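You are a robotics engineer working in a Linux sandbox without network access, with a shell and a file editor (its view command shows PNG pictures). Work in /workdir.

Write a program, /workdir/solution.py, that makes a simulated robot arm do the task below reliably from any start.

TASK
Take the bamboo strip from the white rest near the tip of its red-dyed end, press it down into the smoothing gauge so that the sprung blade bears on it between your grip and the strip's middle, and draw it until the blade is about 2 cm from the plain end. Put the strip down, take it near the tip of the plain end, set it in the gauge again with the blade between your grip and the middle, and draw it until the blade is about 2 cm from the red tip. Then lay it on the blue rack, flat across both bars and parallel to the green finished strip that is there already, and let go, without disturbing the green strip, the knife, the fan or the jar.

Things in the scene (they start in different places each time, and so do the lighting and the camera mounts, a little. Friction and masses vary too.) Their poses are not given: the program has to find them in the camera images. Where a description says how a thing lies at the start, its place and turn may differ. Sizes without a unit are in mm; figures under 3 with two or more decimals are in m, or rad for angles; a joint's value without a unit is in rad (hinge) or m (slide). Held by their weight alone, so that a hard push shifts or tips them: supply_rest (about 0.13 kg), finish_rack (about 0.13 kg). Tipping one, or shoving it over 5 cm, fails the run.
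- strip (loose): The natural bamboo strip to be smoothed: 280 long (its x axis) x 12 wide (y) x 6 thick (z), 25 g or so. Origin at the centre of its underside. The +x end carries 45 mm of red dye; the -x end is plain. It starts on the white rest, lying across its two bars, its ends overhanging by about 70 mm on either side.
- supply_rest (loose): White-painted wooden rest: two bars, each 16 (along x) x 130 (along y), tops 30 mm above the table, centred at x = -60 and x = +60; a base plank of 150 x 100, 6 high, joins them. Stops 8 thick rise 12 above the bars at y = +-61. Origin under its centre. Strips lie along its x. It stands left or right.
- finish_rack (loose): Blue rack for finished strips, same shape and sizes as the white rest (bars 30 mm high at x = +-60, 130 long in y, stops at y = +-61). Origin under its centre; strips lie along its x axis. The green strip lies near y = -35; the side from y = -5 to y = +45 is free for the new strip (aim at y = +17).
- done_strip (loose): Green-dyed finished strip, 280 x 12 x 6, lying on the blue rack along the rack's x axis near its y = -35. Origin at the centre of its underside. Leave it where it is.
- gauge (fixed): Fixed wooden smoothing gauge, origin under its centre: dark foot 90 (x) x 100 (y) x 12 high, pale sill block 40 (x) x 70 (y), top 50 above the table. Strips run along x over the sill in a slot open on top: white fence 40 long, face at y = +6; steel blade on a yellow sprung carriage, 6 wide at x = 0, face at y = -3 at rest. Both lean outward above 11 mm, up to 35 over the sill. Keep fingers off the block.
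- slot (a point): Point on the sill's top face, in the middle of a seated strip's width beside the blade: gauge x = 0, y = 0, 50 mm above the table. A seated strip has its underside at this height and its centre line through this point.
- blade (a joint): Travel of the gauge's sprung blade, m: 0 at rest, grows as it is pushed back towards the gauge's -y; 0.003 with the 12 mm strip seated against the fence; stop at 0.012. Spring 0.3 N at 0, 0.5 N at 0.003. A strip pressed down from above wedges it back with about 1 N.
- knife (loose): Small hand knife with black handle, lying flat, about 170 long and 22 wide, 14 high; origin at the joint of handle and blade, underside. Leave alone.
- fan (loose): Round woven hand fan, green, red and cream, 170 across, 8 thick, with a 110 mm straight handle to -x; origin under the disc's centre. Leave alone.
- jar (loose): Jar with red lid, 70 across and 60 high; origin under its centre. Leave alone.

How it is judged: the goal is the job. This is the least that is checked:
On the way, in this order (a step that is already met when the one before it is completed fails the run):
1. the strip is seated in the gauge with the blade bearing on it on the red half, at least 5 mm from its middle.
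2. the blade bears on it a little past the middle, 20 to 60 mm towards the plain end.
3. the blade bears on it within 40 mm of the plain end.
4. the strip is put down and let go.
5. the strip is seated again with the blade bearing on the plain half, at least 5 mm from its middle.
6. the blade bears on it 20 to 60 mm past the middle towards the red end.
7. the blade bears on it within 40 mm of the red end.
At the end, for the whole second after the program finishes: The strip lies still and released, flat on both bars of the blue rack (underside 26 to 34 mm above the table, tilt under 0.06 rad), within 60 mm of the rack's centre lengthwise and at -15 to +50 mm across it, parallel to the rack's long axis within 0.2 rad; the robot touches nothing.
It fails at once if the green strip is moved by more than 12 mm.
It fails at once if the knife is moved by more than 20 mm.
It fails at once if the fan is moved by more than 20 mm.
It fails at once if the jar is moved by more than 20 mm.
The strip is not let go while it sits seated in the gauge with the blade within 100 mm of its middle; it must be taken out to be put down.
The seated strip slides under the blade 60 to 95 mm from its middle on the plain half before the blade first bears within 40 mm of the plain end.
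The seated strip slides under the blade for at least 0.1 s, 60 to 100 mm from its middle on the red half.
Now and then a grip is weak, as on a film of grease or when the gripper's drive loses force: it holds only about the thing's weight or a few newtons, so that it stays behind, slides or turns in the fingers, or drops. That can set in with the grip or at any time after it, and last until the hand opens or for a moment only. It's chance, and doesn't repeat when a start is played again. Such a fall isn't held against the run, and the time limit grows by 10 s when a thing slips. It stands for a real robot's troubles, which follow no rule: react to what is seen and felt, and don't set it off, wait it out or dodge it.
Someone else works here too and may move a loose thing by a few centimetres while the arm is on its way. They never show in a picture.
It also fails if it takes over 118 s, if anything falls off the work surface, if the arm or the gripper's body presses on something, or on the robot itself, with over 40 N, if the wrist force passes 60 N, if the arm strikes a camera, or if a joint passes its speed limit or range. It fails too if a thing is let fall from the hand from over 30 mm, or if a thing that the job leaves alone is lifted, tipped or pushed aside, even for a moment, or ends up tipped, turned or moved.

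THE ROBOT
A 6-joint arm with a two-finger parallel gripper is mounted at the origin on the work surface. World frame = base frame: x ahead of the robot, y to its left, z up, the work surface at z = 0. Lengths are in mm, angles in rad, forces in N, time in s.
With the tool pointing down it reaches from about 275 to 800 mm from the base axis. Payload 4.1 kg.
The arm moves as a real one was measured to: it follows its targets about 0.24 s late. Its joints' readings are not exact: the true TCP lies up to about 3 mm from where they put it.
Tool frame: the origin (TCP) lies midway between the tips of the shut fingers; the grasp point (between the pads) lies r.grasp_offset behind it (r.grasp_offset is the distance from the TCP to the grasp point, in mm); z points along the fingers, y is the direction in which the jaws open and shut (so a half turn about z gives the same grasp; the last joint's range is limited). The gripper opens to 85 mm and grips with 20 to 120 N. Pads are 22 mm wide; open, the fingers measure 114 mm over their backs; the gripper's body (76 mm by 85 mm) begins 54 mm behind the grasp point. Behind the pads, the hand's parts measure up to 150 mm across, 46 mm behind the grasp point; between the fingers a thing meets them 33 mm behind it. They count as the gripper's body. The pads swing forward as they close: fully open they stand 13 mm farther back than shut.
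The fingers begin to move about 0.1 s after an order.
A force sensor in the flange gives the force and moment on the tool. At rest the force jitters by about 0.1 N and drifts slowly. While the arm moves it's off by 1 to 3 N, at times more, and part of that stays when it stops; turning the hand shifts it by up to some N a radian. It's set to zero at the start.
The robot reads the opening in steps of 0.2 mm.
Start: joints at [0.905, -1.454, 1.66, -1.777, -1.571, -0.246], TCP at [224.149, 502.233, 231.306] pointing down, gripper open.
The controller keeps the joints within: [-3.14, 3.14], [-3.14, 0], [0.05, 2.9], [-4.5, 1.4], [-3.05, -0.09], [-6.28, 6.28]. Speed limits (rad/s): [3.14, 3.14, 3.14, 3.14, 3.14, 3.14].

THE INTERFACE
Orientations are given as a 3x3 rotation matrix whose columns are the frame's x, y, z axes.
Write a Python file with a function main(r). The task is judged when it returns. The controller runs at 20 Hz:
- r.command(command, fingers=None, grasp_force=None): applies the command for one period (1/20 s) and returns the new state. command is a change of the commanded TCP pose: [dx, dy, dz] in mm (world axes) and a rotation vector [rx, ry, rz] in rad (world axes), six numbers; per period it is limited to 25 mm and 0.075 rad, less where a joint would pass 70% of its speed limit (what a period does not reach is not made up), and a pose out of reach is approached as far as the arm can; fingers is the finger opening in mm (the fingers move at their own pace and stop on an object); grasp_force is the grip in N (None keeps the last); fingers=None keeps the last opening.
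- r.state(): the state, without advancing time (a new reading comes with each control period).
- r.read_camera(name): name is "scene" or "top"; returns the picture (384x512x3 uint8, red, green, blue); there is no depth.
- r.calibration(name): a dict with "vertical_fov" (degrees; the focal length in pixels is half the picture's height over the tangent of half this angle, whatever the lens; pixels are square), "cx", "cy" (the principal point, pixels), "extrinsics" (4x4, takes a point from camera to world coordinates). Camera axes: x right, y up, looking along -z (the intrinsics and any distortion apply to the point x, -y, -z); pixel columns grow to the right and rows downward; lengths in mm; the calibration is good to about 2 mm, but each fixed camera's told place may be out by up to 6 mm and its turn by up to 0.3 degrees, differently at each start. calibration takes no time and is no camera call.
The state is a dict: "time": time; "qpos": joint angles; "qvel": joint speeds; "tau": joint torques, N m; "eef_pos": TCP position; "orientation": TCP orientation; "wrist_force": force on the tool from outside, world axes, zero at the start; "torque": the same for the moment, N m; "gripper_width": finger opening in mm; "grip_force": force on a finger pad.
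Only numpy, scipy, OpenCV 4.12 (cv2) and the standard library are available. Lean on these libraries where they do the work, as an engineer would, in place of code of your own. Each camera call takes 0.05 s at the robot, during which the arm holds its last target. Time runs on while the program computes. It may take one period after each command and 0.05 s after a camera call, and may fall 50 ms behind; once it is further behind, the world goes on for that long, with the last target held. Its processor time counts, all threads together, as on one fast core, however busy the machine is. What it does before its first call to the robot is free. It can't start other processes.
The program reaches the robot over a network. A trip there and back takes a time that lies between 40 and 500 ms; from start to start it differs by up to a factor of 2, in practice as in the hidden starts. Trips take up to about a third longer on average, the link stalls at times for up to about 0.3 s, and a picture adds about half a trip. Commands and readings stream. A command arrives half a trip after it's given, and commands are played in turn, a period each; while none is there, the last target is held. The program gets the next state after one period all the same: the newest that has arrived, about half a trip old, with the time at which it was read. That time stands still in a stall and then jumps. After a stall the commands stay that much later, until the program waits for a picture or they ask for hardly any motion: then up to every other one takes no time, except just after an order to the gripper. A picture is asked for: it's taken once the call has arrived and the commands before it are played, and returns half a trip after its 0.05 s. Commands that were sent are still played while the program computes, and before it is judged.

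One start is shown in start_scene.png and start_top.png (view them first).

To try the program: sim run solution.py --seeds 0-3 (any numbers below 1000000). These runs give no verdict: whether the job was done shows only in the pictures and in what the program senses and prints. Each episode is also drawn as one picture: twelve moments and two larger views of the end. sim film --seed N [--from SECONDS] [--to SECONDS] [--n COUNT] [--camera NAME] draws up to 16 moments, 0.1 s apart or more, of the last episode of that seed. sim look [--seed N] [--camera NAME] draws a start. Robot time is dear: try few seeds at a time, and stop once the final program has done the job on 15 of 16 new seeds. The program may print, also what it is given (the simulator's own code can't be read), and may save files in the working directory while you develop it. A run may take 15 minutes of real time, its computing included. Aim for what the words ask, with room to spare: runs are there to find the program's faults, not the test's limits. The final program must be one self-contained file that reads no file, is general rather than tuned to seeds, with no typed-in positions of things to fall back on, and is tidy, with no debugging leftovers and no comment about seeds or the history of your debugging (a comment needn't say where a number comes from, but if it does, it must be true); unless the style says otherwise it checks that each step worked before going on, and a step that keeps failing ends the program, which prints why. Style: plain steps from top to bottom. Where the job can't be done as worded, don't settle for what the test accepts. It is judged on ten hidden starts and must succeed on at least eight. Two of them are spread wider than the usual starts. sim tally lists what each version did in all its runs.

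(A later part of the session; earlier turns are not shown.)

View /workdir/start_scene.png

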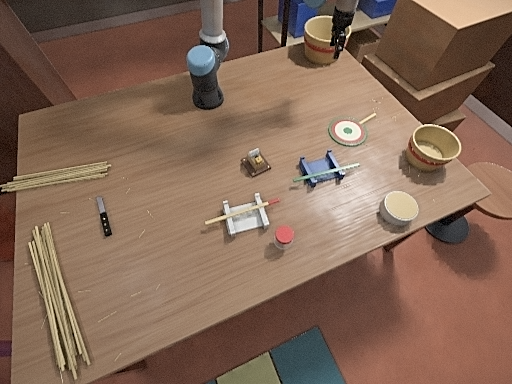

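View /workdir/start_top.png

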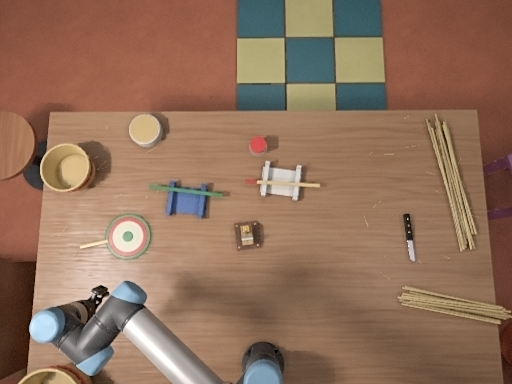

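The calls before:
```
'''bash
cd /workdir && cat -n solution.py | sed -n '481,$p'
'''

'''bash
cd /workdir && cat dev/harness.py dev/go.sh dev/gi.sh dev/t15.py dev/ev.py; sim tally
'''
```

```text
   481	        """Open or close, and wait until the fingers have moved and come to rest."""
   482	        self.opening = opening
   483	        widths = [self.state["gripper_width"]]
   484	        for _ in range(50):
   485	            self.step(self.pose)
   486	            widths.append(self.state["gripper_width"])
   487	            if abs(widths[-1] - opening) < 1 or (widths[-1] < 13 and opening == 0 and np.ptp(widths[-5:]) < 0.3):
   488	                break
   489	
   490	    def reshift(self, error):
   491	        """The cameras see the hand `error` away from where it was thought to be."""
   492	        self.pose[:3] += error
   493	        self.shift -= error
   494	
   495	
   496	def at_height(pose, z):
   497	    return np.r_[pose[:2], z, pose[3:]]
   498	
   499	
   500	def drawn_back(pose):
   501	    """A pose a little nearer the base, from which the hand hides less of what is below it."""
   502	    return pose - np.r_[40 * unit(pose[:2]), 0, 0, 0, 0]
   503	
   504	
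   505	# ---------------------------------------------------------------- the cell: what is where
   506	
   507	class Cell:
   508	    def __init__(self, robot):
   509	        self.robot = robot
   510	        self.top, self.scene = Camera(robot.calibration("top")), Camera(robot.calibration("scene"))
   511	        self.cameras = (self.top, self.scene)
   512	        self.arm = Arm(robot)
   513	        self.poses = {}    # of the things that stand on the table
   514	        self.clutter = None  # points of the low things on the table, such as the knife and the fan
   515	        self.lying = None  # where the strip was last seen or left
   516	        self.held = None   # the strip in the hand's frame
   517	
   518	    def look(self):
   519	        self.arm.settle()
   520	        pictures = [self.robot.read_camera(name) for name in ("scene", "top")]
   521	        self.arm.state = self.robot.state()
   522	        hiding = self.arm.links()
   523	        if "gauge" in self.poses:
   524	            hiding.append((*to_world(self.poses["gauge"], [[0, -10, 55], [0, 5, 65]]), 25))
   525	        self.scene.show(pictures[0], hiding)
   526	        self.top.show(pictures[1], hiding)
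   527	        jar = find_jar(self.top)
   528	        if jar is not None:
   529	            self.poses["jar"] = jar
   530	
   531	    def survey(self):
   532	        """Find everything in both pictures and bring the scene camera into line with the top one."""
   533	        self.look()
   534	        places = []
   535	        for name in ("gauge", "rack", "rest"):
   536	            score, pose = match_model(self.top, MODELS[name], WORK_AREA.mean(0), (280, 420), np.arange(0, 2 * np.pi, np.pi / 12))
   537	            if score < 0.4:
   538	                raise GiveUp(f"the {name} is not to be seen")
   539	            for camera in self.cameras:
   540	                pose = match_model(camera, MODELS[name], pose[:2], (25, 25), pose[2] + np.array([-0.1, 0, 0.1]))[1]
   541	                pose = fit_model(camera, MODELS[name], pose)
   542	                self.poses.setdefault(name, pose)
   543	                places.append(np.r_[pose[:2], 20])
   544	            self.top.mask(places[-2], places[-2], 55)  # so that it is not taken for the next thing too
   545	        by_top, by_scene = np.array(places[0::2]), np.array(places[1::2])
   546	        turn = Rotation.align_vectors(*([unit(p - self.scene.pos) for p in seen] for seen in (by_top, by_scene)))[0]
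   547	        self.scene.rot = turn.as_matrix() @ self.scene.rot
   548	        self.arm.reshift(np.mean(by_top - by_scene, 0) / 2)  # the truth is most likely midway between the cameras
   549	        clutter = find_clutter(self.top)
   550	        self.clutter = KDTree(clutter[self.gaps(clutter, MODELS)[0].min(1) > 20, :2])
   551	
   552	    def refind(self, name):
   553	        """Measure the rest or the rack again, in the picture that shows it best; it may have been moved."""
   554	        pose = self.poses[name]
   555	        yaws = pose[2] + np.arange(-3, 4) * 0.12
   556	        matches = [(*match_model(camera, MODELS[name], pose[:2], (70, 70), yaws), camera) for camera in self.cameras]
   557	        score, pose, camera = max(matches, key=lambda m: m[0])
   558	        if score > 0.55:
   559	            pose = fit_model(camera, MODELS[name], pose)
   560	            if np.abs((pose - self.poses[name]) / [8, 8, 0.06]).max() > 1:  # else the first, unhidden view was better
   561	                self.poses[name] = pose
   562	
   563	    def find_lying(self):
   564	        """Find the released strip: near its last place, or else anywhere, with the arm out of the way."""
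   565	        found = False
   566	        if self.lying is not None:
   567	            strip, plain, red, in_both = locate_strip(self.cameras, self.lying, Reach(70, 56, 24))
   568	            unmoved = np.linalg.norm(strip.mid - self.lying.mid) < 12 and np.linalg.norm(strip.axis - self.lying.axis) < 0.08
   569	            found = plain > 0.5 and (unmoved or (in_both and red > 0.5))
   570	        if not found:
   571	            if np.linalg.norm(self.arm.pose[:3] - self.arm.home[:3]) > 30:
   572	                self.arm.move(np.r_[self.arm.home[:3], self.arm.pose[3], 0, 0], 500)
   573	                self.look()
   574	            strip, plain, red, _ = locate_strip(self.cameras, spot_strip(self.top), Reach(30, 20, 70))
   575	            if plain < 0.4 or red < 0.3:
   576	                self.lying = None
   577	                raise StepFailed("the strip is not to be seen")
   578	        for z in (ON_TABLE, ON_BARS):
   579	            if -8 < strip.mid[2] - z < 11 and abs(strip.axis[2]) < 0.06:
   580	                strip = level_at(strip, z)
   581	        self.lying = strip
   582	        return strip
   583	
   584	    def strip_at(self, hand):
   585	        rotation = frame(*hand[3:])
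   586	        return Strip(hand[:3] + rotation @ self.held.mid, rotation @ self.held.axis)
   587	
   588	    def hand_for(self, strip, roll=0.0):
   589	        """The hand's pose that puts the held strip, level, at the given place."""
   590	        axis = frame(0, 0, roll) @ self.held.axis
   591	        pitch = np.arctan(axis[2] / axis[0])
   592	        yaw = self.arm.nearest(heading(strip.axis) - heading(frame(0, pitch) @ axis))
   593	        return np.r_[strip.mid - frame(yaw, pitch, roll) @ self.held.mid, yaw, pitch, roll]
   594	
   595	    @property
   596	    def grip(self):
   597	        """Place of the grip along the strip, from its middle towards red."""
   598	        return -self.held.mid @ self.held.axis
   599	
   600	    def measure_held(self):
   601	        """Update the strip's pose in the hand from the pictures. Returns whether it has stayed as it was."""
   602	        arm = self.arm
   603	        if not arm.holding:
   604	            raise StepFailed("the strip is not in the hand")
   605	        expected, grip = self.strip_at(arm.pose), self.grip
   606	        pivot = expected.mid + grip * expected.axis
   607	        for droop in (0, 0.25, 0.5, -0.25, 0.8):
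   608	            axis = frame(heading(expected.axis), -np.arcsin(expected.axis[2]) - droop * np.sign(grip))[:, 0]
   609	            strip, plain, red, _ = locate_strip(self.cameras, Strip(pivot - grip * axis, axis), Reach(30, 12, 44))
   610	            now = (pivot - strip.mid) @ strip.axis
   611	            error = strip.mid + now * strip.axis - pivot
   612	            jaws = arm.rotation[:, 1]
   613	            if plain + 0.2 * red > 0.45 and np.linalg.norm(error) < 20 and abs(strip.axis @ jaws) < 0.06:
   614	                break
   615	        else:
   616	            raise StepFailed("the strip is not to be seen in the hand")
   617	        arm.reshift(jaws * (error @ jaws))
   618	        seen = Strip((strip.mid - arm.pose[:3]) @ arm.rotation, strip.axis @ arm.rotation)
   619	        stayed = abs(seen.axis[2] - self.held.axis[2]) < 0.07 and abs(error[2]) < 12
   620	        if stayed:  # then its heights, and mostly its grip, are known better from the way it was picked up
   621	            seen.mid[2], seen.axis[2] = self.held.mid[2], self.held.axis[2]
   622	            outward = abs(now) - abs(grip)  # a hidden tip looks like a slide inward, which nothing here causes
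   623	            trust = 1 if outward > 12 else 0.4 if outward > -8 else 0
   624	            seen.mid[:] += (1 - trust) * (now - grip) * seen.axis
   625	        self.held = Strip(seen.mid, unit(seen.axis))
   626	        return stayed
   627	
   628	    def check_held(self):
   629	        if not (self.measure_held() and self.arm.firm):
   630	            raise StepFailed("the strip has slipped in the fingers")
   631	
   632	    def gaps(self, points, names):
   633	        """Level distance from each point to each box of the named things, and the heights of those boxes."""
   634	        distances, tops = [], []
   635	        for name in names:
   636	            if name in self.poses:
   637	                corners = np.array([b.corners for b in MODELS[name]])
   638	                low, high = corners.min(1), corners.max(1)
   639	                local = to_local(self.poses[name], points)[:, None, :2]
   640	                outside = np.maximum(low[:, :2] - local, local - high[:, :2])
   641	                distances.append(np.linalg.norm(np.maximum(outside, 0), axis=2) + np.minimum(outside.max(2), 0))
   642	                tops.append(high[:, 2])
   643	        return np.hstack(distances), np.concatenate(tops)
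   644	
   645	    def room(self, points, headroom, names=MODELS):
   646	        """Least level distance, up to 15, from the points to anything that comes within `headroom` below them."""
   647	        distances, tops = self.gaps(points, names)
   648	        return distances[tops > points[:, 2:] - headroom].min(initial=15)
   649	
   650	    def hand_room(self, hand, opening):
   651	        jaw = opening / 2
   652	        layers = ((0, 11, jaw + 15), (15, 13, jaw + 20), (30, 15, jaw + 28), (45, 20, 65), (70, 38, 75))  # height, half sizes
   653	        points = [[x, y, z] for z, length, width in layers for x in (-length, 0, length) for y in np.linspace(-width, width, 11)]
   654	        points = hand[:3] + points @ frame(*hand[3:]).T
   655	        to_clutter = self.clutter.query(points[points[:, 2] < 18, :2])[0].min(initial=np.inf)
   656	        out_of_reach = max(0, np.hypot(*hand[:2]) - 800, 285 - np.hypot(*hand[:2]))
   657	        return min(self.room(points, 5), to_clutter - 2) - out_of_reach / 4
   658	
   659	    def strip_room(self, strip, names=MODELS):
   660	        side = np.cross(UP, strip.axis)
   661	        points = np.vstack([strip.mid - 3 * UP + STATIONS[::4, None] * strip.axis + y * side for y in (-6, 6)])
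   662	        return self.room(points, -1, names)
   663	
   664	
   665	# ---------------------------------------------------------------- picking up and putting down
   666	
   667	def plan_grasp(cell, strip, places):
   668	    """The grasp with most room around the fingers, earlier places along the strip preferred: room, pose, opening."""
   669	    yaw = cell.arm.nearest(heading(strip.axis), np.pi)
   670	    pitch = -np.arcsin(strip.axis[2]) * np.sign(frame(yaw)[:, 0] @ strip.axis)
   671	    options = []
   672	    for (rank, place), opening in product(enumerate(places), (44, 34)):
   673	        hand = np.r_[strip.mid + place * strip.axis - GRIP_DEPTH * frame(yaw, pitch)[:, 2], yaw, pitch, 0]
   674	        hand[2] = max(hand[2], 2 + 11 * abs(np.sin(pitch)))
   675	        room = cell.hand_room(hand, opening)
   676	        options.append((room - 0.5 * rank + 0.6 * (opening - 44) - 50 * (room < 0), room, hand, opening))
   677	    return max(options, key=lambda o: o[0])[1:]
   678	
   679	
   680	def approach(cell, places):
   681	    """Hover over the strip and look again, since it may have been moved. Returns the grasp's pose and opening."""
   682	    arm = cell.arm
   683	    for _ in range(TRIES):
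   684	        before = cell.lying
   685	        _, hand, arm.opening = plan_grasp(cell, before, places)
   686	        arm.move(drawn_back(at_height(hand, max(CARRY_HEIGHT, hand[2] + 40) + 20)), 500)
   687	        cell.look()
   688	        strip = cell.find_lying()
   689	        if np.linalg.norm(strip.mid - before.mid) > 8:
   690	            cell.refind("rest")
   691	            cell.refind("rack")
   692	        room, hand, opening = plan_grasp(cell, strip, places)
   693	        if room < 0:
   694	            raise StepFailed("there is no room for the fingers")
   695	        if np.linalg.norm(arm.pose[:2] - hand[:2]) < 110:
   696	            return hand, opening
   697	    raise StepFailed("the strip does not stay in one place")
   698	
   699	
   700	def pick_up(cell, places):
   701	    """Grip the strip at one of the places along it, check the grip just off the ground and lift to carrying height."""
   702	    arm = cell.arm
   703	    hand, arm.opening = approach(cell, places)
   704	    arm.move(at_height(hand, arm.pose[2] - 25))
   705	    arm.move(at_height(hand, hand[2] + 3), 120)
   706	    arm.move(hand, 15)
   707	    arm.set_fingers(0)
   708	    cell.held = Strip((cell.lying.mid - hand[:3]) @ arm.rotation, cell.lying.axis @ arm.rotation)
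   709	    try:
   710	        arm.move_to_height(hand[2] + 25, 80, carrying=True)
   711	        cell.look()
   712	        cell.check_held()
   713	    except StepFailed:
   714	        arm.settle()
   715	        if arm.holding:
   716	            arm.move_to_height(min(arm.pose[2], hand[2] + 9))
   717	        let_go(cell)
   718	        raise
   719	    arm.move_to_height(max(CARRY_HEIGHT, arm.pose[2]), carrying=True)
   720	
   721	
   722	def let_go(cell):
   723	    """Open the fingers and withdraw along them."""
   724	    arm = cell.arm
   725	    arm.wait(0.25)
   726	    arm.set_fingers(44 if arm.pose[5] else RELEASE_OPENING)
   727	    cell.held = None
   728	    back = arm.rotation[:, 2]
   729	    arm.move(arm.pose + np.r_[back / back[2] * max(CARRY_HEIGHT + 10 - arm.pose[2], 10), 0, 0, 0], 200)
   730	
   731	
   732	def plan_laying(cell, name):
   733	    """The place on the rest or the rack with most room, on the rest also for gripping the plain end afterwards, and
   734	    the hand's pose for it. A strip that is held on its narrow edge is rolled over until it will fall flat."""
   735	    pose = cell.poses[name]
   736	    across = {"rest": (0, -15, 15, -30, 30), "rack": (18, 26, 34, 10)}[name]
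   737	    rolls, gap = ((-0.7, 0.7), 8) if cell.arm.holding_on_edge else ((0.0,), 1)
   738	    options = []
   739	    for turn, x, y, roll in product((0, np.pi), (0, -15, 15, -30, 30), across, rolls):
   740	        strip = Strip(to_world(pose, [x, y, ON_BARS + gap]), frame(pose[2] + turn)[:, 0])
   741	        hand = cell.hand_for(strip, roll)
   742	        strip = level_at(strip, ON_BARS)
   743	        merit = room = min(cell.hand_room(hand, 44 if roll else RELEASE_OPENING), cell.strip_room(strip))
   744	        if name == "rest":
   745	            next_grip = np.r_[strip.mid + 120 * PLAIN * strip.axis - GRIP_DEPTH * UP, hand[3], 0, 0]
   746	            merit = min(room, cell.hand_room(next_grip, 44))
   747	        merit -= 0.06 * (abs(x) + abs(y - across[0])) + 2 * abs(hand[3] - cell.arm.pose[3])
   748	        options.append((merit, room, strip, hand))
   749	        if merit > 14:
   750	            break
   751	    _, room, strip, hand = max(options, key=lambda o: o[0])
   752	    if room < 0:
   753	        raise StepFailed(f"there is no room on the {name}")
   754	    return strip, hand
   755	
   756	
   757	def lay_on(cell, name):
   758	    """Carry the strip to the rest or the rack, lay it across the bars and let go."""
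   759	    arm = cell.arm
   760	    strip, _ = plan_laying(cell, name)
   761	    arm.move(drawn_back(cell.hand_for(level_at(strip, CARRY_HEIGHT + GRIP_DEPTH))), carrying=True)
   762	    cell.look()
   763	    cell.check_held()
   764	    cell.refind(name)
   765	    strip, hand = plan_laying(cell, name)
   766	    arm.move(at_height(hand, arm.pose[2] + 25 * abs(hand[5])), carrying=True)
   767	    arm.move(hand, 100)
   768	    cell.lying = strip
   769	    let_go(cell)
   770	
   771	
   772	def resting_place(cell, strip):
   773	    """How the strip would come to lie on whatever is under it."""
   774	    along = np.arange(-140, 141, 10.0)
   775	    distances, tops = cell.gaps(strip.mid + along[:, None] * strip.axis, MODELS)
   776	    ground = np.where(distances < 2, tops, 0).max(1)
   777	    back, front = np.meshgrid(np.flatnonzero(along < 0), np.flatnonzero(along > 0))
   778	    slopes = ((ground[front] - ground[back]) / (along[front] - along[back])).ravel()
   779	    heights = ground[back].ravel() - slopes * along[back].ravel()
   780	    best = np.argmax(heights)
   781	    return Strip(np.r_[strip.mid[:2], heights[best] + 3], unit(strip.axis + slopes[best] * UP))
   782	
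   783	
   784	def set_down_nearby(cell):
   785	    """Lower a weakly held strip at the nearest place that keeps it off the green strip and the jar and does not leave
   786	    it seated in the gauge, and let go."""
   787	    arm = cell.arm
   788	    now = level_at(cell.strip_at(arm.pose), ON_TABLE)
   789	    best = (-np.inf,)
   790	    for shift in sorted(product(range(-150, 151, 25), repeat=2), key=np.linalg.norm):
   791	        if best[0] > 150 - np.linalg.norm(shift):
   792	            break
   793	        moved = Strip(now.mid + [*shift, 0], now.axis)
   794	        strip = resting_place(cell, moved)
   795	        hand = np.r_[arm.pose[:2] + shift, max(strip.mid[2] + cell.grip * strip.axis[2], ON_TABLE) + 8, arm.pose[3], 0, 0]
   796	        room = min(cell.hand_room(hand, RELEASE_OPENING), cell.strip_room(moved, ["jar"]),
   797	                   cell.strip_room(level_at(moved, ON_BARS), ["rack"]))
   798	        in_gauge = np.linalg.norm(moved.mid[:2] - cell.poses["gauge"][:2]) < 105 and strip.mid[2] > 25
   799	        best = max(best, (15 * min(room, 10) - np.linalg.norm(shift) - 300 * in_gauge, hand, strip), key=lambda o: o[0])
   800	    _, hand, cell.lying = best
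   801	    if np.any(hand[:2] != arm.pose[:2]):
   802	        over_gauge = cell.strip_room(level_at(now, ON_BARS), ["gauge"]) < 5
   803	        arm.move_to_height(150 if over_gauge else max(arm.pose[2], CARRY_HEIGHT), 120)
   804	        arm.move(at_height(hand, arm.pose[2]), 120)
   805	    arm.move(hand, 100)
   806	    let_go(cell)
   807	
   808	
   809	def recover(cell):
   810	    """After a failed step: a strip that is firmly held again goes back on the rest, a weakly held one is set down
   811	    nearby. Ends with the hand open and raised, and the strip found."""
   812	    arm = cell.arm
   813	    if cell.held is not None:
   814	        try:
   815	            cell.look()
   816	            cell.measure_held()
   817	            if not arm.firm or abs(cell.held.axis[2]) > 0.6:
   818	                raise StepFailed("the grip is too poor to carry the strip")
   819	            arm.move_to_height(max(CARRY_HEIGHT, arm.pose[2]), carrying=True)
   820	            arm.move(np.r_[arm.pose[:4], cell.hand_for(cell.strip_at(arm.pose))[4:]], carrying=True)
   821	            cell.look()
   822	            cell.check_held()
   823	            lay_on(cell, "rest")
   824	        except StepFailed as reason:
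   825	            print(f"  {reason}")
   826	            if arm.holding:
   827	                set_down_nearby(cell)
   828	            else:
   829	                cell.lying = resting_place(cell, level_at(cell.strip_at(arm.pose), ON_TABLE))
   830	                let_go(cell)
   831	    cell.look()
   832	    cell.find_lying()
   833	
   834	
   835	NEAR_TIP = np.array([120, 114, 125, 108])
   836	ANYWHERE = (0, -20, 20, -40, 40, -60, 60, -80, 80, -100, 100, -120, 120)
   837	
   838	
   839	def take(cell, places):
   840	    """Pick the strip up, flat, at one of the places. One that lies aslant, on its edge or out of the fingers' reach
   841	    goes back on the rest first."""
   842	    if cell.lying.axis[2] != 0 or plan_grasp(cell, cell.lying, places)[0] < 0:
   843	        pick_up(cell, ANYWHERE)
   844	        lay_on(cell, "rest")
   845	    pick_up(cell, places)
   846	    if cell.arm.holding_on_edge:
   847	        lay_on(cell, "rest")
   848	        pick_up(cell, places)
   849	    if cell.arm.holding_on_edge:
   850	        raise StepFailed("the strip stays on its edge")
   851	
   852	
   853	# ---------------------------------------------------------------- working the gauge
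   854	
   855	FLANGE_HEIGHT = 235  # force sensor above the strip
   856	SIDE_FORCE = -0.6    # wanted net force towards the fence: the fence pushes back a little harder than the blade
   857	PRESS_MOMENT = 380   # wanted moment from the sill's support and the drag
   858	LEAN = 0.009         # the draw aims this much into fence and sill, so that small errors of aim keep the contact
   859	GAIN = 0.8           # per second; low, because readings and commands are late
   860	
   861	
   862	class Pass:
   863	    """One pass of the strip through the gauge, drawn in the direction `out`."""
   864	
   865	    def __init__(self, cell, end):
   866	        self.cell, self.arm, self.end = cell, cell.arm, end
   867	        gauge = cell.poses["gauge"]
   868	        self.slot = to_world(gauge, [0, 0, ON_SILL])
   869	        lengthwise, self.to_fence, _ = frame(gauge[2]).T
   870	        self.out = max((lengthwise, -lengthwise), key=self.merit)
   871	        self.sense = np.cross(self.out, self.to_fence)[2]
   872	        self.unloaded = None
   873	
   874	    def strip(self, out, lever):
   875	        """The seated strip with the blade `lever` from the grip."""
   876	        return Strip(self.slot + (lever - abs(self.cell.grip)) * out, self.end * out)
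   877	
   878	    def merit(self, out):
   879	        strips = [self.strip(out, lever) for lever in np.linspace(FIRST_LEVER, 245, 8)]
   880	        hands = [self.cell.hand_for(strip) for strip in strips]
   881	        room = min(*(self.cell.hand_room(hand, 12) for hand in hands), *(self.cell.strip_room(s, ["jar"]) for s in strips))
   882	        return room - 2 * abs(hands[0][3] - self.arm.pose[3])
   883	
   884	    @property
   885	    def lever(self):
   886	        return (self.arm.pose[:3] - self.slot) @ self.out
   887	
   888	    def feel(self):
   889	        """Side force on the strip and moment about the gauge's cross axis, from the wrist's moments."""
   890	        if not self.arm.holding:
   891	            raise StepFailed("the strip has slipped out of the fingers")
   892	        moment = 1000 * (self.arm.state["torque"] - self.unloaded)
   893	        side = self.sense * (FLANGE_HEIGHT * moment @ self.out - self.lever * moment[2]) / (FLANGE_HEIGHT**2 + self.lever**2)
   894	        return side, moment @ np.cross(UP, self.out)
   895	
   896	    def corrections(self, side, press):
   897	        """Speeds towards the fence and down that bring the contact forces to their wanted values."""
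   898	        flex = (self.lever / 70) ** 2  # the grip yields like a hinge spring
   899	        side_stiffness = 1 / (0.08 + 0.14 * flex)
   900	        press_stiffness = (self.lever + 50) / (0.05 + 0.2 * flex)
   901	        return (np.clip(GAIN * (side - SIDE_FORCE) / side_stiffness, -4, 4),
   902	                np.clip(GAIN * (PRESS_MOMENT - press) / press_stiffness, -4, 4))
   903	
   904	    def seat(self):
   905	        """Press the strip down into the slot, then feel for the fence and the sill while it starts to slide."""
   906	        cell, arm = self.cell, self.arm
   907	        arm.move(at_height(cell.hand_for(self.strip(self.out, FIRST_LEVER)), CARRY_HEIGHT - 5), carrying=True)
   908	        cell.look()
   909	        cell.check_held()
   910	        if not 100 < abs(cell.grip) < 138:
   911	            raise StepFailed("the grip is not near the tip")
   912	        self.unloaded = arm.state["torque"]
   913	        hand = cell.hand_for(self.strip(self.out, FIRST_LEVER)) + np.r_[UP - self.to_fence, 0, 0, 0]
   914	        arm.move(at_height(hand, arm.pose[2] - 5), carrying=True)
   915	        arm.move(hand, 35, carrying=True)
   916	        arm.wait(0.3)
   917	        at_fence = on_sill = False
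   918	        for _ in range(round(5 / PERIOD)):
   919	            if not arm.firm:
   920	                raise StepFailed("the grip gave way")
   921	            side, press = self.feel()
   922	            if press > 3 * PRESS_MOMENT or arm.pose[2] > hand[2] + 2.5:
   923	                raise StepFailed("the strip meets the gauge too high")
   924	            at_fence |= side < 0
   925	            on_sill |= press > 0.7 * PRESS_MOMENT
   926	            if at_fence and on_sill:
   927	                return
   928	            sideways, down = self.corrections(side, press)
   929	            velocity = 4 * self.out + (sideways if at_fence else 0.9) * self.to_fence - (down if on_sill else 0.9) * UP
   930	            arm.step(arm.pose + np.r_[velocity * PERIOD, 0, 0, 0])
   931	        raise StepFailed("the strip does not seat against fence and sill")
   932	
   933	    def draw(self):
   934	        """Draw the strip along the gauge, turning the hand a little to keep it against fence and sill."""
   935	        cell, arm = self.cell, self.arm
   936	        length = abs(cell.grip) - LAST_BLADE - self.lever
   937	        speeds = np.minimum(1, 4 * np.sin(np.linspace(0, np.pi, round(4 / PERIOD) + 2)[1:-1]) ** 2)
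   938	        start, felt = arm.pose[3:], []
   939	        for advance in length * speeds / speeds.sum():
   940	            felt.append(self.feel())
   941	            sideways, down = self.corrections(*felt[-1])
   942	            sideways, down = sideways * PERIOD + LEAN * advance, down * PERIOD + LEAN * advance
   943	            turn = -np.array([self.sense * sideways, down * np.sign(arm.rotation[:, 0] @ self.out), 0]) / self.lever
   944	            arm.step(np.r_[arm.pose[:3] + advance * self.out, np.clip(arm.pose[3:] + turn, start - 0.05, start + 0.05)])
   945	        cell.look()
   946	        cell.measure_held()
   947	        strip = cell.strip_at(arm.pose)
   948	        to_tip = 140 + (self.slot - strip.mid) @ self.out
   949	        side, press = np.transpose(felt)
   950	        at_fence, on_sill = np.mean(side < 0.3), np.mean(press > 130)
   951	        print(f"  blade {to_tip:.0f} mm from the tip; fence felt over {at_fence:.0%} of the draw, sill over {on_sill:.0%}")
   952	        if at_fence < 0.6 or on_sill < 0.8 or to_tip > 33:
   953	            raise StepFailed("the draw was not clean")
   954	
   955	
   956	def smooth_from(cell, end):
   957	    take(cell, end * NEAR_TIP)
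   958	    work = Pass(cell, end)
   959	    work.seat()
   960	    work.draw()
   961	
   962	
   963	def put_back(cell):
   964	    if cell.held is not None:
   965	        cell.arm.move_to_height(CARRY_HEIGHT, 120, carrying=True)
   966	        lay_on(cell, "rest")
   967	
   968	
   969	def put_on_rack(cell):
   970	    if cell.held is None:
   971	        take(cell, ANYWHERE)
   972	    cell.arm.move_to_height(CARRY_HEIGHT, 120, carrying=True)
   973	    lay_on(cell, "rack")
   974	    cell.look()
   975	    strip, rack = cell.find_lying(), cell.poses["rack"]
   976	    x, y, z = to_local(rack, strip.mid)
   977	    skew = np.arcsin(np.sin(heading(strip.axis) - rack[2]))
   978	    print(f"  on the rack at x = {x:.0f}, y = {y:.0f}, skew {skew:.2f}")
   979	    if not (z == ON_BARS and abs(x) < 48 and -8 < y < 45 and abs(skew) < 0.12):
   980	        raise StepFailed("the strip does not lie properly on the rack")
   981	
   982	
   983	# ---------------------------------------------------------------- the job
   984	
   985	def attempt(cell, title, step, *arguments):
   986	    """Do a step, recovering and trying again if it fails."""
   987	    for number in range(TRIES):
   988	        print(f"{cell.arm.state['time']:5.1f} s: {title}")
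   989	        try:
   990	            if number:
   991	                recover(cell)
   992	            return step(*arguments)
   993	        except StepFailed as failure:
   994	            reason = failure
   995	            print(f"  failed: {reason}")
   996	    raise GiveUp(f"could not {title}: {reason}")
   997	
   998	
   999	def main(r):
  1000	    cell = Cell(r)
  1001	    try:
  1002	        cell.survey()
  1003	        attempt(cell, "find the strip", cell.find_lying)
  1004	        attempt(cell, "smooth it, held by the red end", smooth_from, cell, RED)
  1005	        attempt(cell, "put it down", put_back, cell)
  1006	        attempt(cell, "smooth it, held by the plain end", smooth_from, cell, PLAIN)
  1007	        attempt(cell, "lay it on the rack", put_on_rack, cell)
  1008	        print(f"{cell.arm.state['time']:5.1f} s: done")
  1009	    except GiveUp as reason:
  1010	        print(f"Stopped: {reason}")
```

```text

import pickle,os,traceback,builtins
np.set_printoptions(precision=2,suppress=True,linewidth=200)
_main=main
REC=dict(log=[],pic=[],feel=[],ev=[])
NOW=[0]
def note(*a):
    REC['ev'].append('%5.1f '%NOW[0]+' '.join(str(x) for x in a))
def print(*a):
    builtins.print(*a); note('>>',*a)
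class Wrap:
    def __init__(s,r): s.r=r
    def calibration(s,n): return s.r.calibration(n)
    def state(s): return s.r.state()
    def command(s,c,f=None,g=None):
        c,f,g=inject(c,f,g)
        st=s.r.command(c,f,g);NOW[0]=st['time'];REC['log'].append((f,st));return st
    def read_camera(s,n):
        im=s.r.read_camera(n);NOW[0]=s.r.state()['time'];REC['pic'].append((NOW[0],n,im));return im
def inject(c,f,g): return c,f,g
def spy(owner,name,fmt):
    f=getattr(owner,name) if owner else globals()[name]
    def g(*a,**k):
        try: o=f(*a,**k)
        except StepFailed as e: note(name,'RAISED',e);raise
        t=fmt(a,o)
        if t is not None: note(name,t)
        return o
    if owner:setattr(owner,name,g)
    else: globals()[name]=g
spy(None,'locate_strip',lambda a,o:'r%d d=%s dax=%s -> %s %s seen %.2f %.2f %s'%(a[2][1],(o[0].mid-a[1].mid)@frame(heading(a[1].axis)),(o[0].axis-a[1].axis)@frame(heading(a[1].axis))*100,o[0].mid,o[0].axis,o[1],o[2],o[3]))
spy(Cell,'measure_held',lambda a,o:'%s grip %.1f held %s %s shift %s'%(o,a[0].grip,a[0].held.mid,a[0].held.axis*100,a[0].arm.shift))
spy(Cell,'refind',lambda a,o:'%s %s'%(a[1],a[0].poses[a[1]]))
spy(Cell,'survey',lambda a,o:str(a[0].poses))
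spy(None,'plan_grasp',lambda a,o:str(o))
spy(None,'plan_laying',lambda a,o:'%s %s hand %s'%(a[1],to_local(a[0].poses[a[1]],o[0].mid),o[1]))
spy(Pass,'seat',lambda a,o:'%s lever %.1f off %s'%(a[0].arm.pose,a[0].lever,(a[0].cell.strip_at(a[0].arm.pose).mid-a[0].slot)@frame(a[0].cell.poses['gauge'][2])))
spy(Pass,'draw',lambda a,o:'%s'%(a[0].arm.pose))
spy(Pass,'feel',lambda a,o:REC['feel'].append((NOW[0],a[0].lever,*o,*a[0].arm.pose[2:],a[0].arm.state['wrist_force'][2])))
for nm in('set_down_nearby','let_go','recover','pick_up'): spy(None,nm,lambda a,o:'done %s'%a[0].arm.pose)
def main(r):
    REC['cal']={n:r.calibration(n) for n in('top','scene')}
    try:_main(Wrap(r))
    except Exception: builtins.print(traceback.format_exc())
    finally:
        k=len(os.listdir('/workdir/runs'))
        while True:
            try: f=open('/workdir/runs/r%03d.pkl'%k,'xb');break
            except FileExistsError:k+=1
        pickle.dump(REC,f);f.close();builtins.print('log',k)
cd /workdir; cat solution.py dev/harness.py $2 > dev/logged.py; sim run dev/logged.py --seeds $1
cd /workdir; rm -f dev/claim*; echo "$2" > dev/plans.json; sh dev/go.sh $1 dev/inj.py
# re-run every logged strip measurement with the current vision code
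exec(open('dev/t12.py').read().split("def run")[0])
import re
def vec(x): return np.array(x.split(),float)
def run(k):
    d=pickle.load(open('runs/r%03d.pkl'%k,'rb'));f=Fake(d);c=Cell(f);c.survey();o=[];seen=set();E=[]
    for e in d['ev']:
        m=re.match(r'\s*([\d.]+) locate_strip r(\d+) d=\[(.*?)\] dax=\[(.*?)\] -> \[(.*?)\] \[(.*?)\] seen',e)
        if not m: continue
        t=float(m[1])
        if t in seen: continue
        seen.add(t)
        f.set(int(np.argmin([abs(p[0]-t) for p in d['pic'][1::2]])));c.look()
        mid,ax,dd,da=vec(m[5]),unit(vec(m[6])),vec(m[3]),vec(m[4])/100
        F=frame(heading(ax)-np.arcsin(da[1]));g=Strip(mid-F@dd,unit(ax-F@da))
        held=m[2] in('36','12');home=np.linalg.norm(f.st['eef_pos']-[224,502,231])<30
        if home: g=spot_strip(c.top)
        s=locate_strip(c.cameras,g,Reach(30,20,70) if home else Reach(30,12,44) if held else Reach(70,56,24))
        a=(s.strip.mid-mid)@F;b=(s.strip.axis-ax)@F*100;E.append(np.r_[a,b])
        if abs(a).max()>5 or abs(b).max()>3 or s.plain<.6 or (home and s.red<.6): o.append('%d %.1f %s old d=%s %s new d=%s %s %.2f %.2f %s'%(k,t,'home' if home else 'held' if held else 'lying',dd,da*100,(s.strip.mid-g.mid)@F,(s.strip.axis-g.axis)@F*100,*s[1:])+('  %s %s'%s.strip if k==10 else ''))
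    return '\n'.join(o+['%d n=%d'%(k,len(E))])
if __name__=='__main__':
  with Pool(4) as p: print('\n'.join(p.map(run,map(int,sys.argv[1:]))))
import pickle,sys,numpy as np,cv2
np.set_printoptions(precision=3,suppress=True,linewidth=200)
d=pickle.load(open('runs/r%03d.pkl'%int(sys.argv[1]),'rb'));m=sys.argv[2] if len(sys.argv)>2 else 'e'
lo,hi=(float(sys.argv[3]),float(sys.argv[4])) if len(sys.argv)>3 else (0,999)
if 'e' in m:
    print('\n'.join(e for e in d['ev'] if lo<=float(e.split()[0])<=hi))
    w=[(round(s['time'],1),round(s['gripper_width'],1),round(s['grip_force'])) for i,(f,s) in enumerate(d['log']) if f==0 and i>20 and d['log'][i-20][0]==0 and s['grip_force']<95]
    print('weak:',w[:12],len(w))
if 'f' in m:
    for f in d['feel'][::4]:
        if lo<=f[0]<=hi: print(np.array(f))
if 'l' in m:
    for f,s in d['log'][::2]:
        if lo<=s['time']<=hi: print('%.2f'%s['time'],s['eef_pos'].round(1),s['wrist_force'].round(1),(s['torque']*1000).round(),f,round(s['gripper_width'],1),round(s['grip_force']))
if 'p' in m:
    P=[p for p in d['pic']];T=[]
    for a,b in zip(P[0::2],P[1::2]):
        if lo<=b[0]<=hi:
            x=np.hstack([b[2][110:310,100:420],a[2][90:290,90:410]])[...,::-1].copy();x=cv2.resize(x,None,fx=1.45,fy=1.45,interpolation=cv2.INTER_CUBIC)
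            cv2.putText(x,'%.1f'%b[0],(5,20),0,.7,(255,255,255),2);T.append(x)
    if len(T)%2:T.append(T[0]*0)
    cv2.imwrite('pics/z.png',np.vstack([np.hstack(T[i:i+2]) for i in range(0,len(T),2)]))
version 1, dev/grab.py: 2 runs, on seeds 0-1; peak wrist force 0 N, highest fall 0 mm, largest shift of a thing to be left alone 0 mm
version 2, dev/grab.py: 12 runs, on seeds 2-13; peak wrist force 0 N, highest fall 0 mm, largest shift of a thing to be left alone 0 mm
version 3, dev/exp1.py: 1 runs, on seeds 1; peak wrist force 1 N, highest fall 0 mm, largest shift of a thing to be left alone 0 mm
version 4, dev/exp1.py: 1 runs, on seeds 3; peak wrist force 12 N, highest fall 0 mm, largest shift of a thing to be left alone 0 mm
version 5, dev/logged.py: 1 runs, on seeds 2; peak wrist force 5 N, highest fall 4 mm, largest shift of a thing to be left alone 0 mm
version 6, dev/logged.py: 4 runs, on seeds 4-7; peak wrist force 5 N, highest fall 0 mm, largest shift of a thing to be left alone 0 mm
version 7, dev/logged.py: 4 runs, on seeds 6-9; peak wrist force 20 N, highest fall 8 mm, largest shift of a thing to be left alone 0 mm
version 8, dev/logged.py: 4 runs, on seeds 6,8,10-11; peak wrist force 24 N, highest fall 16 mm, largest shift of a thing to be left alone 7 mm
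The program as it stands hasn't run.
```

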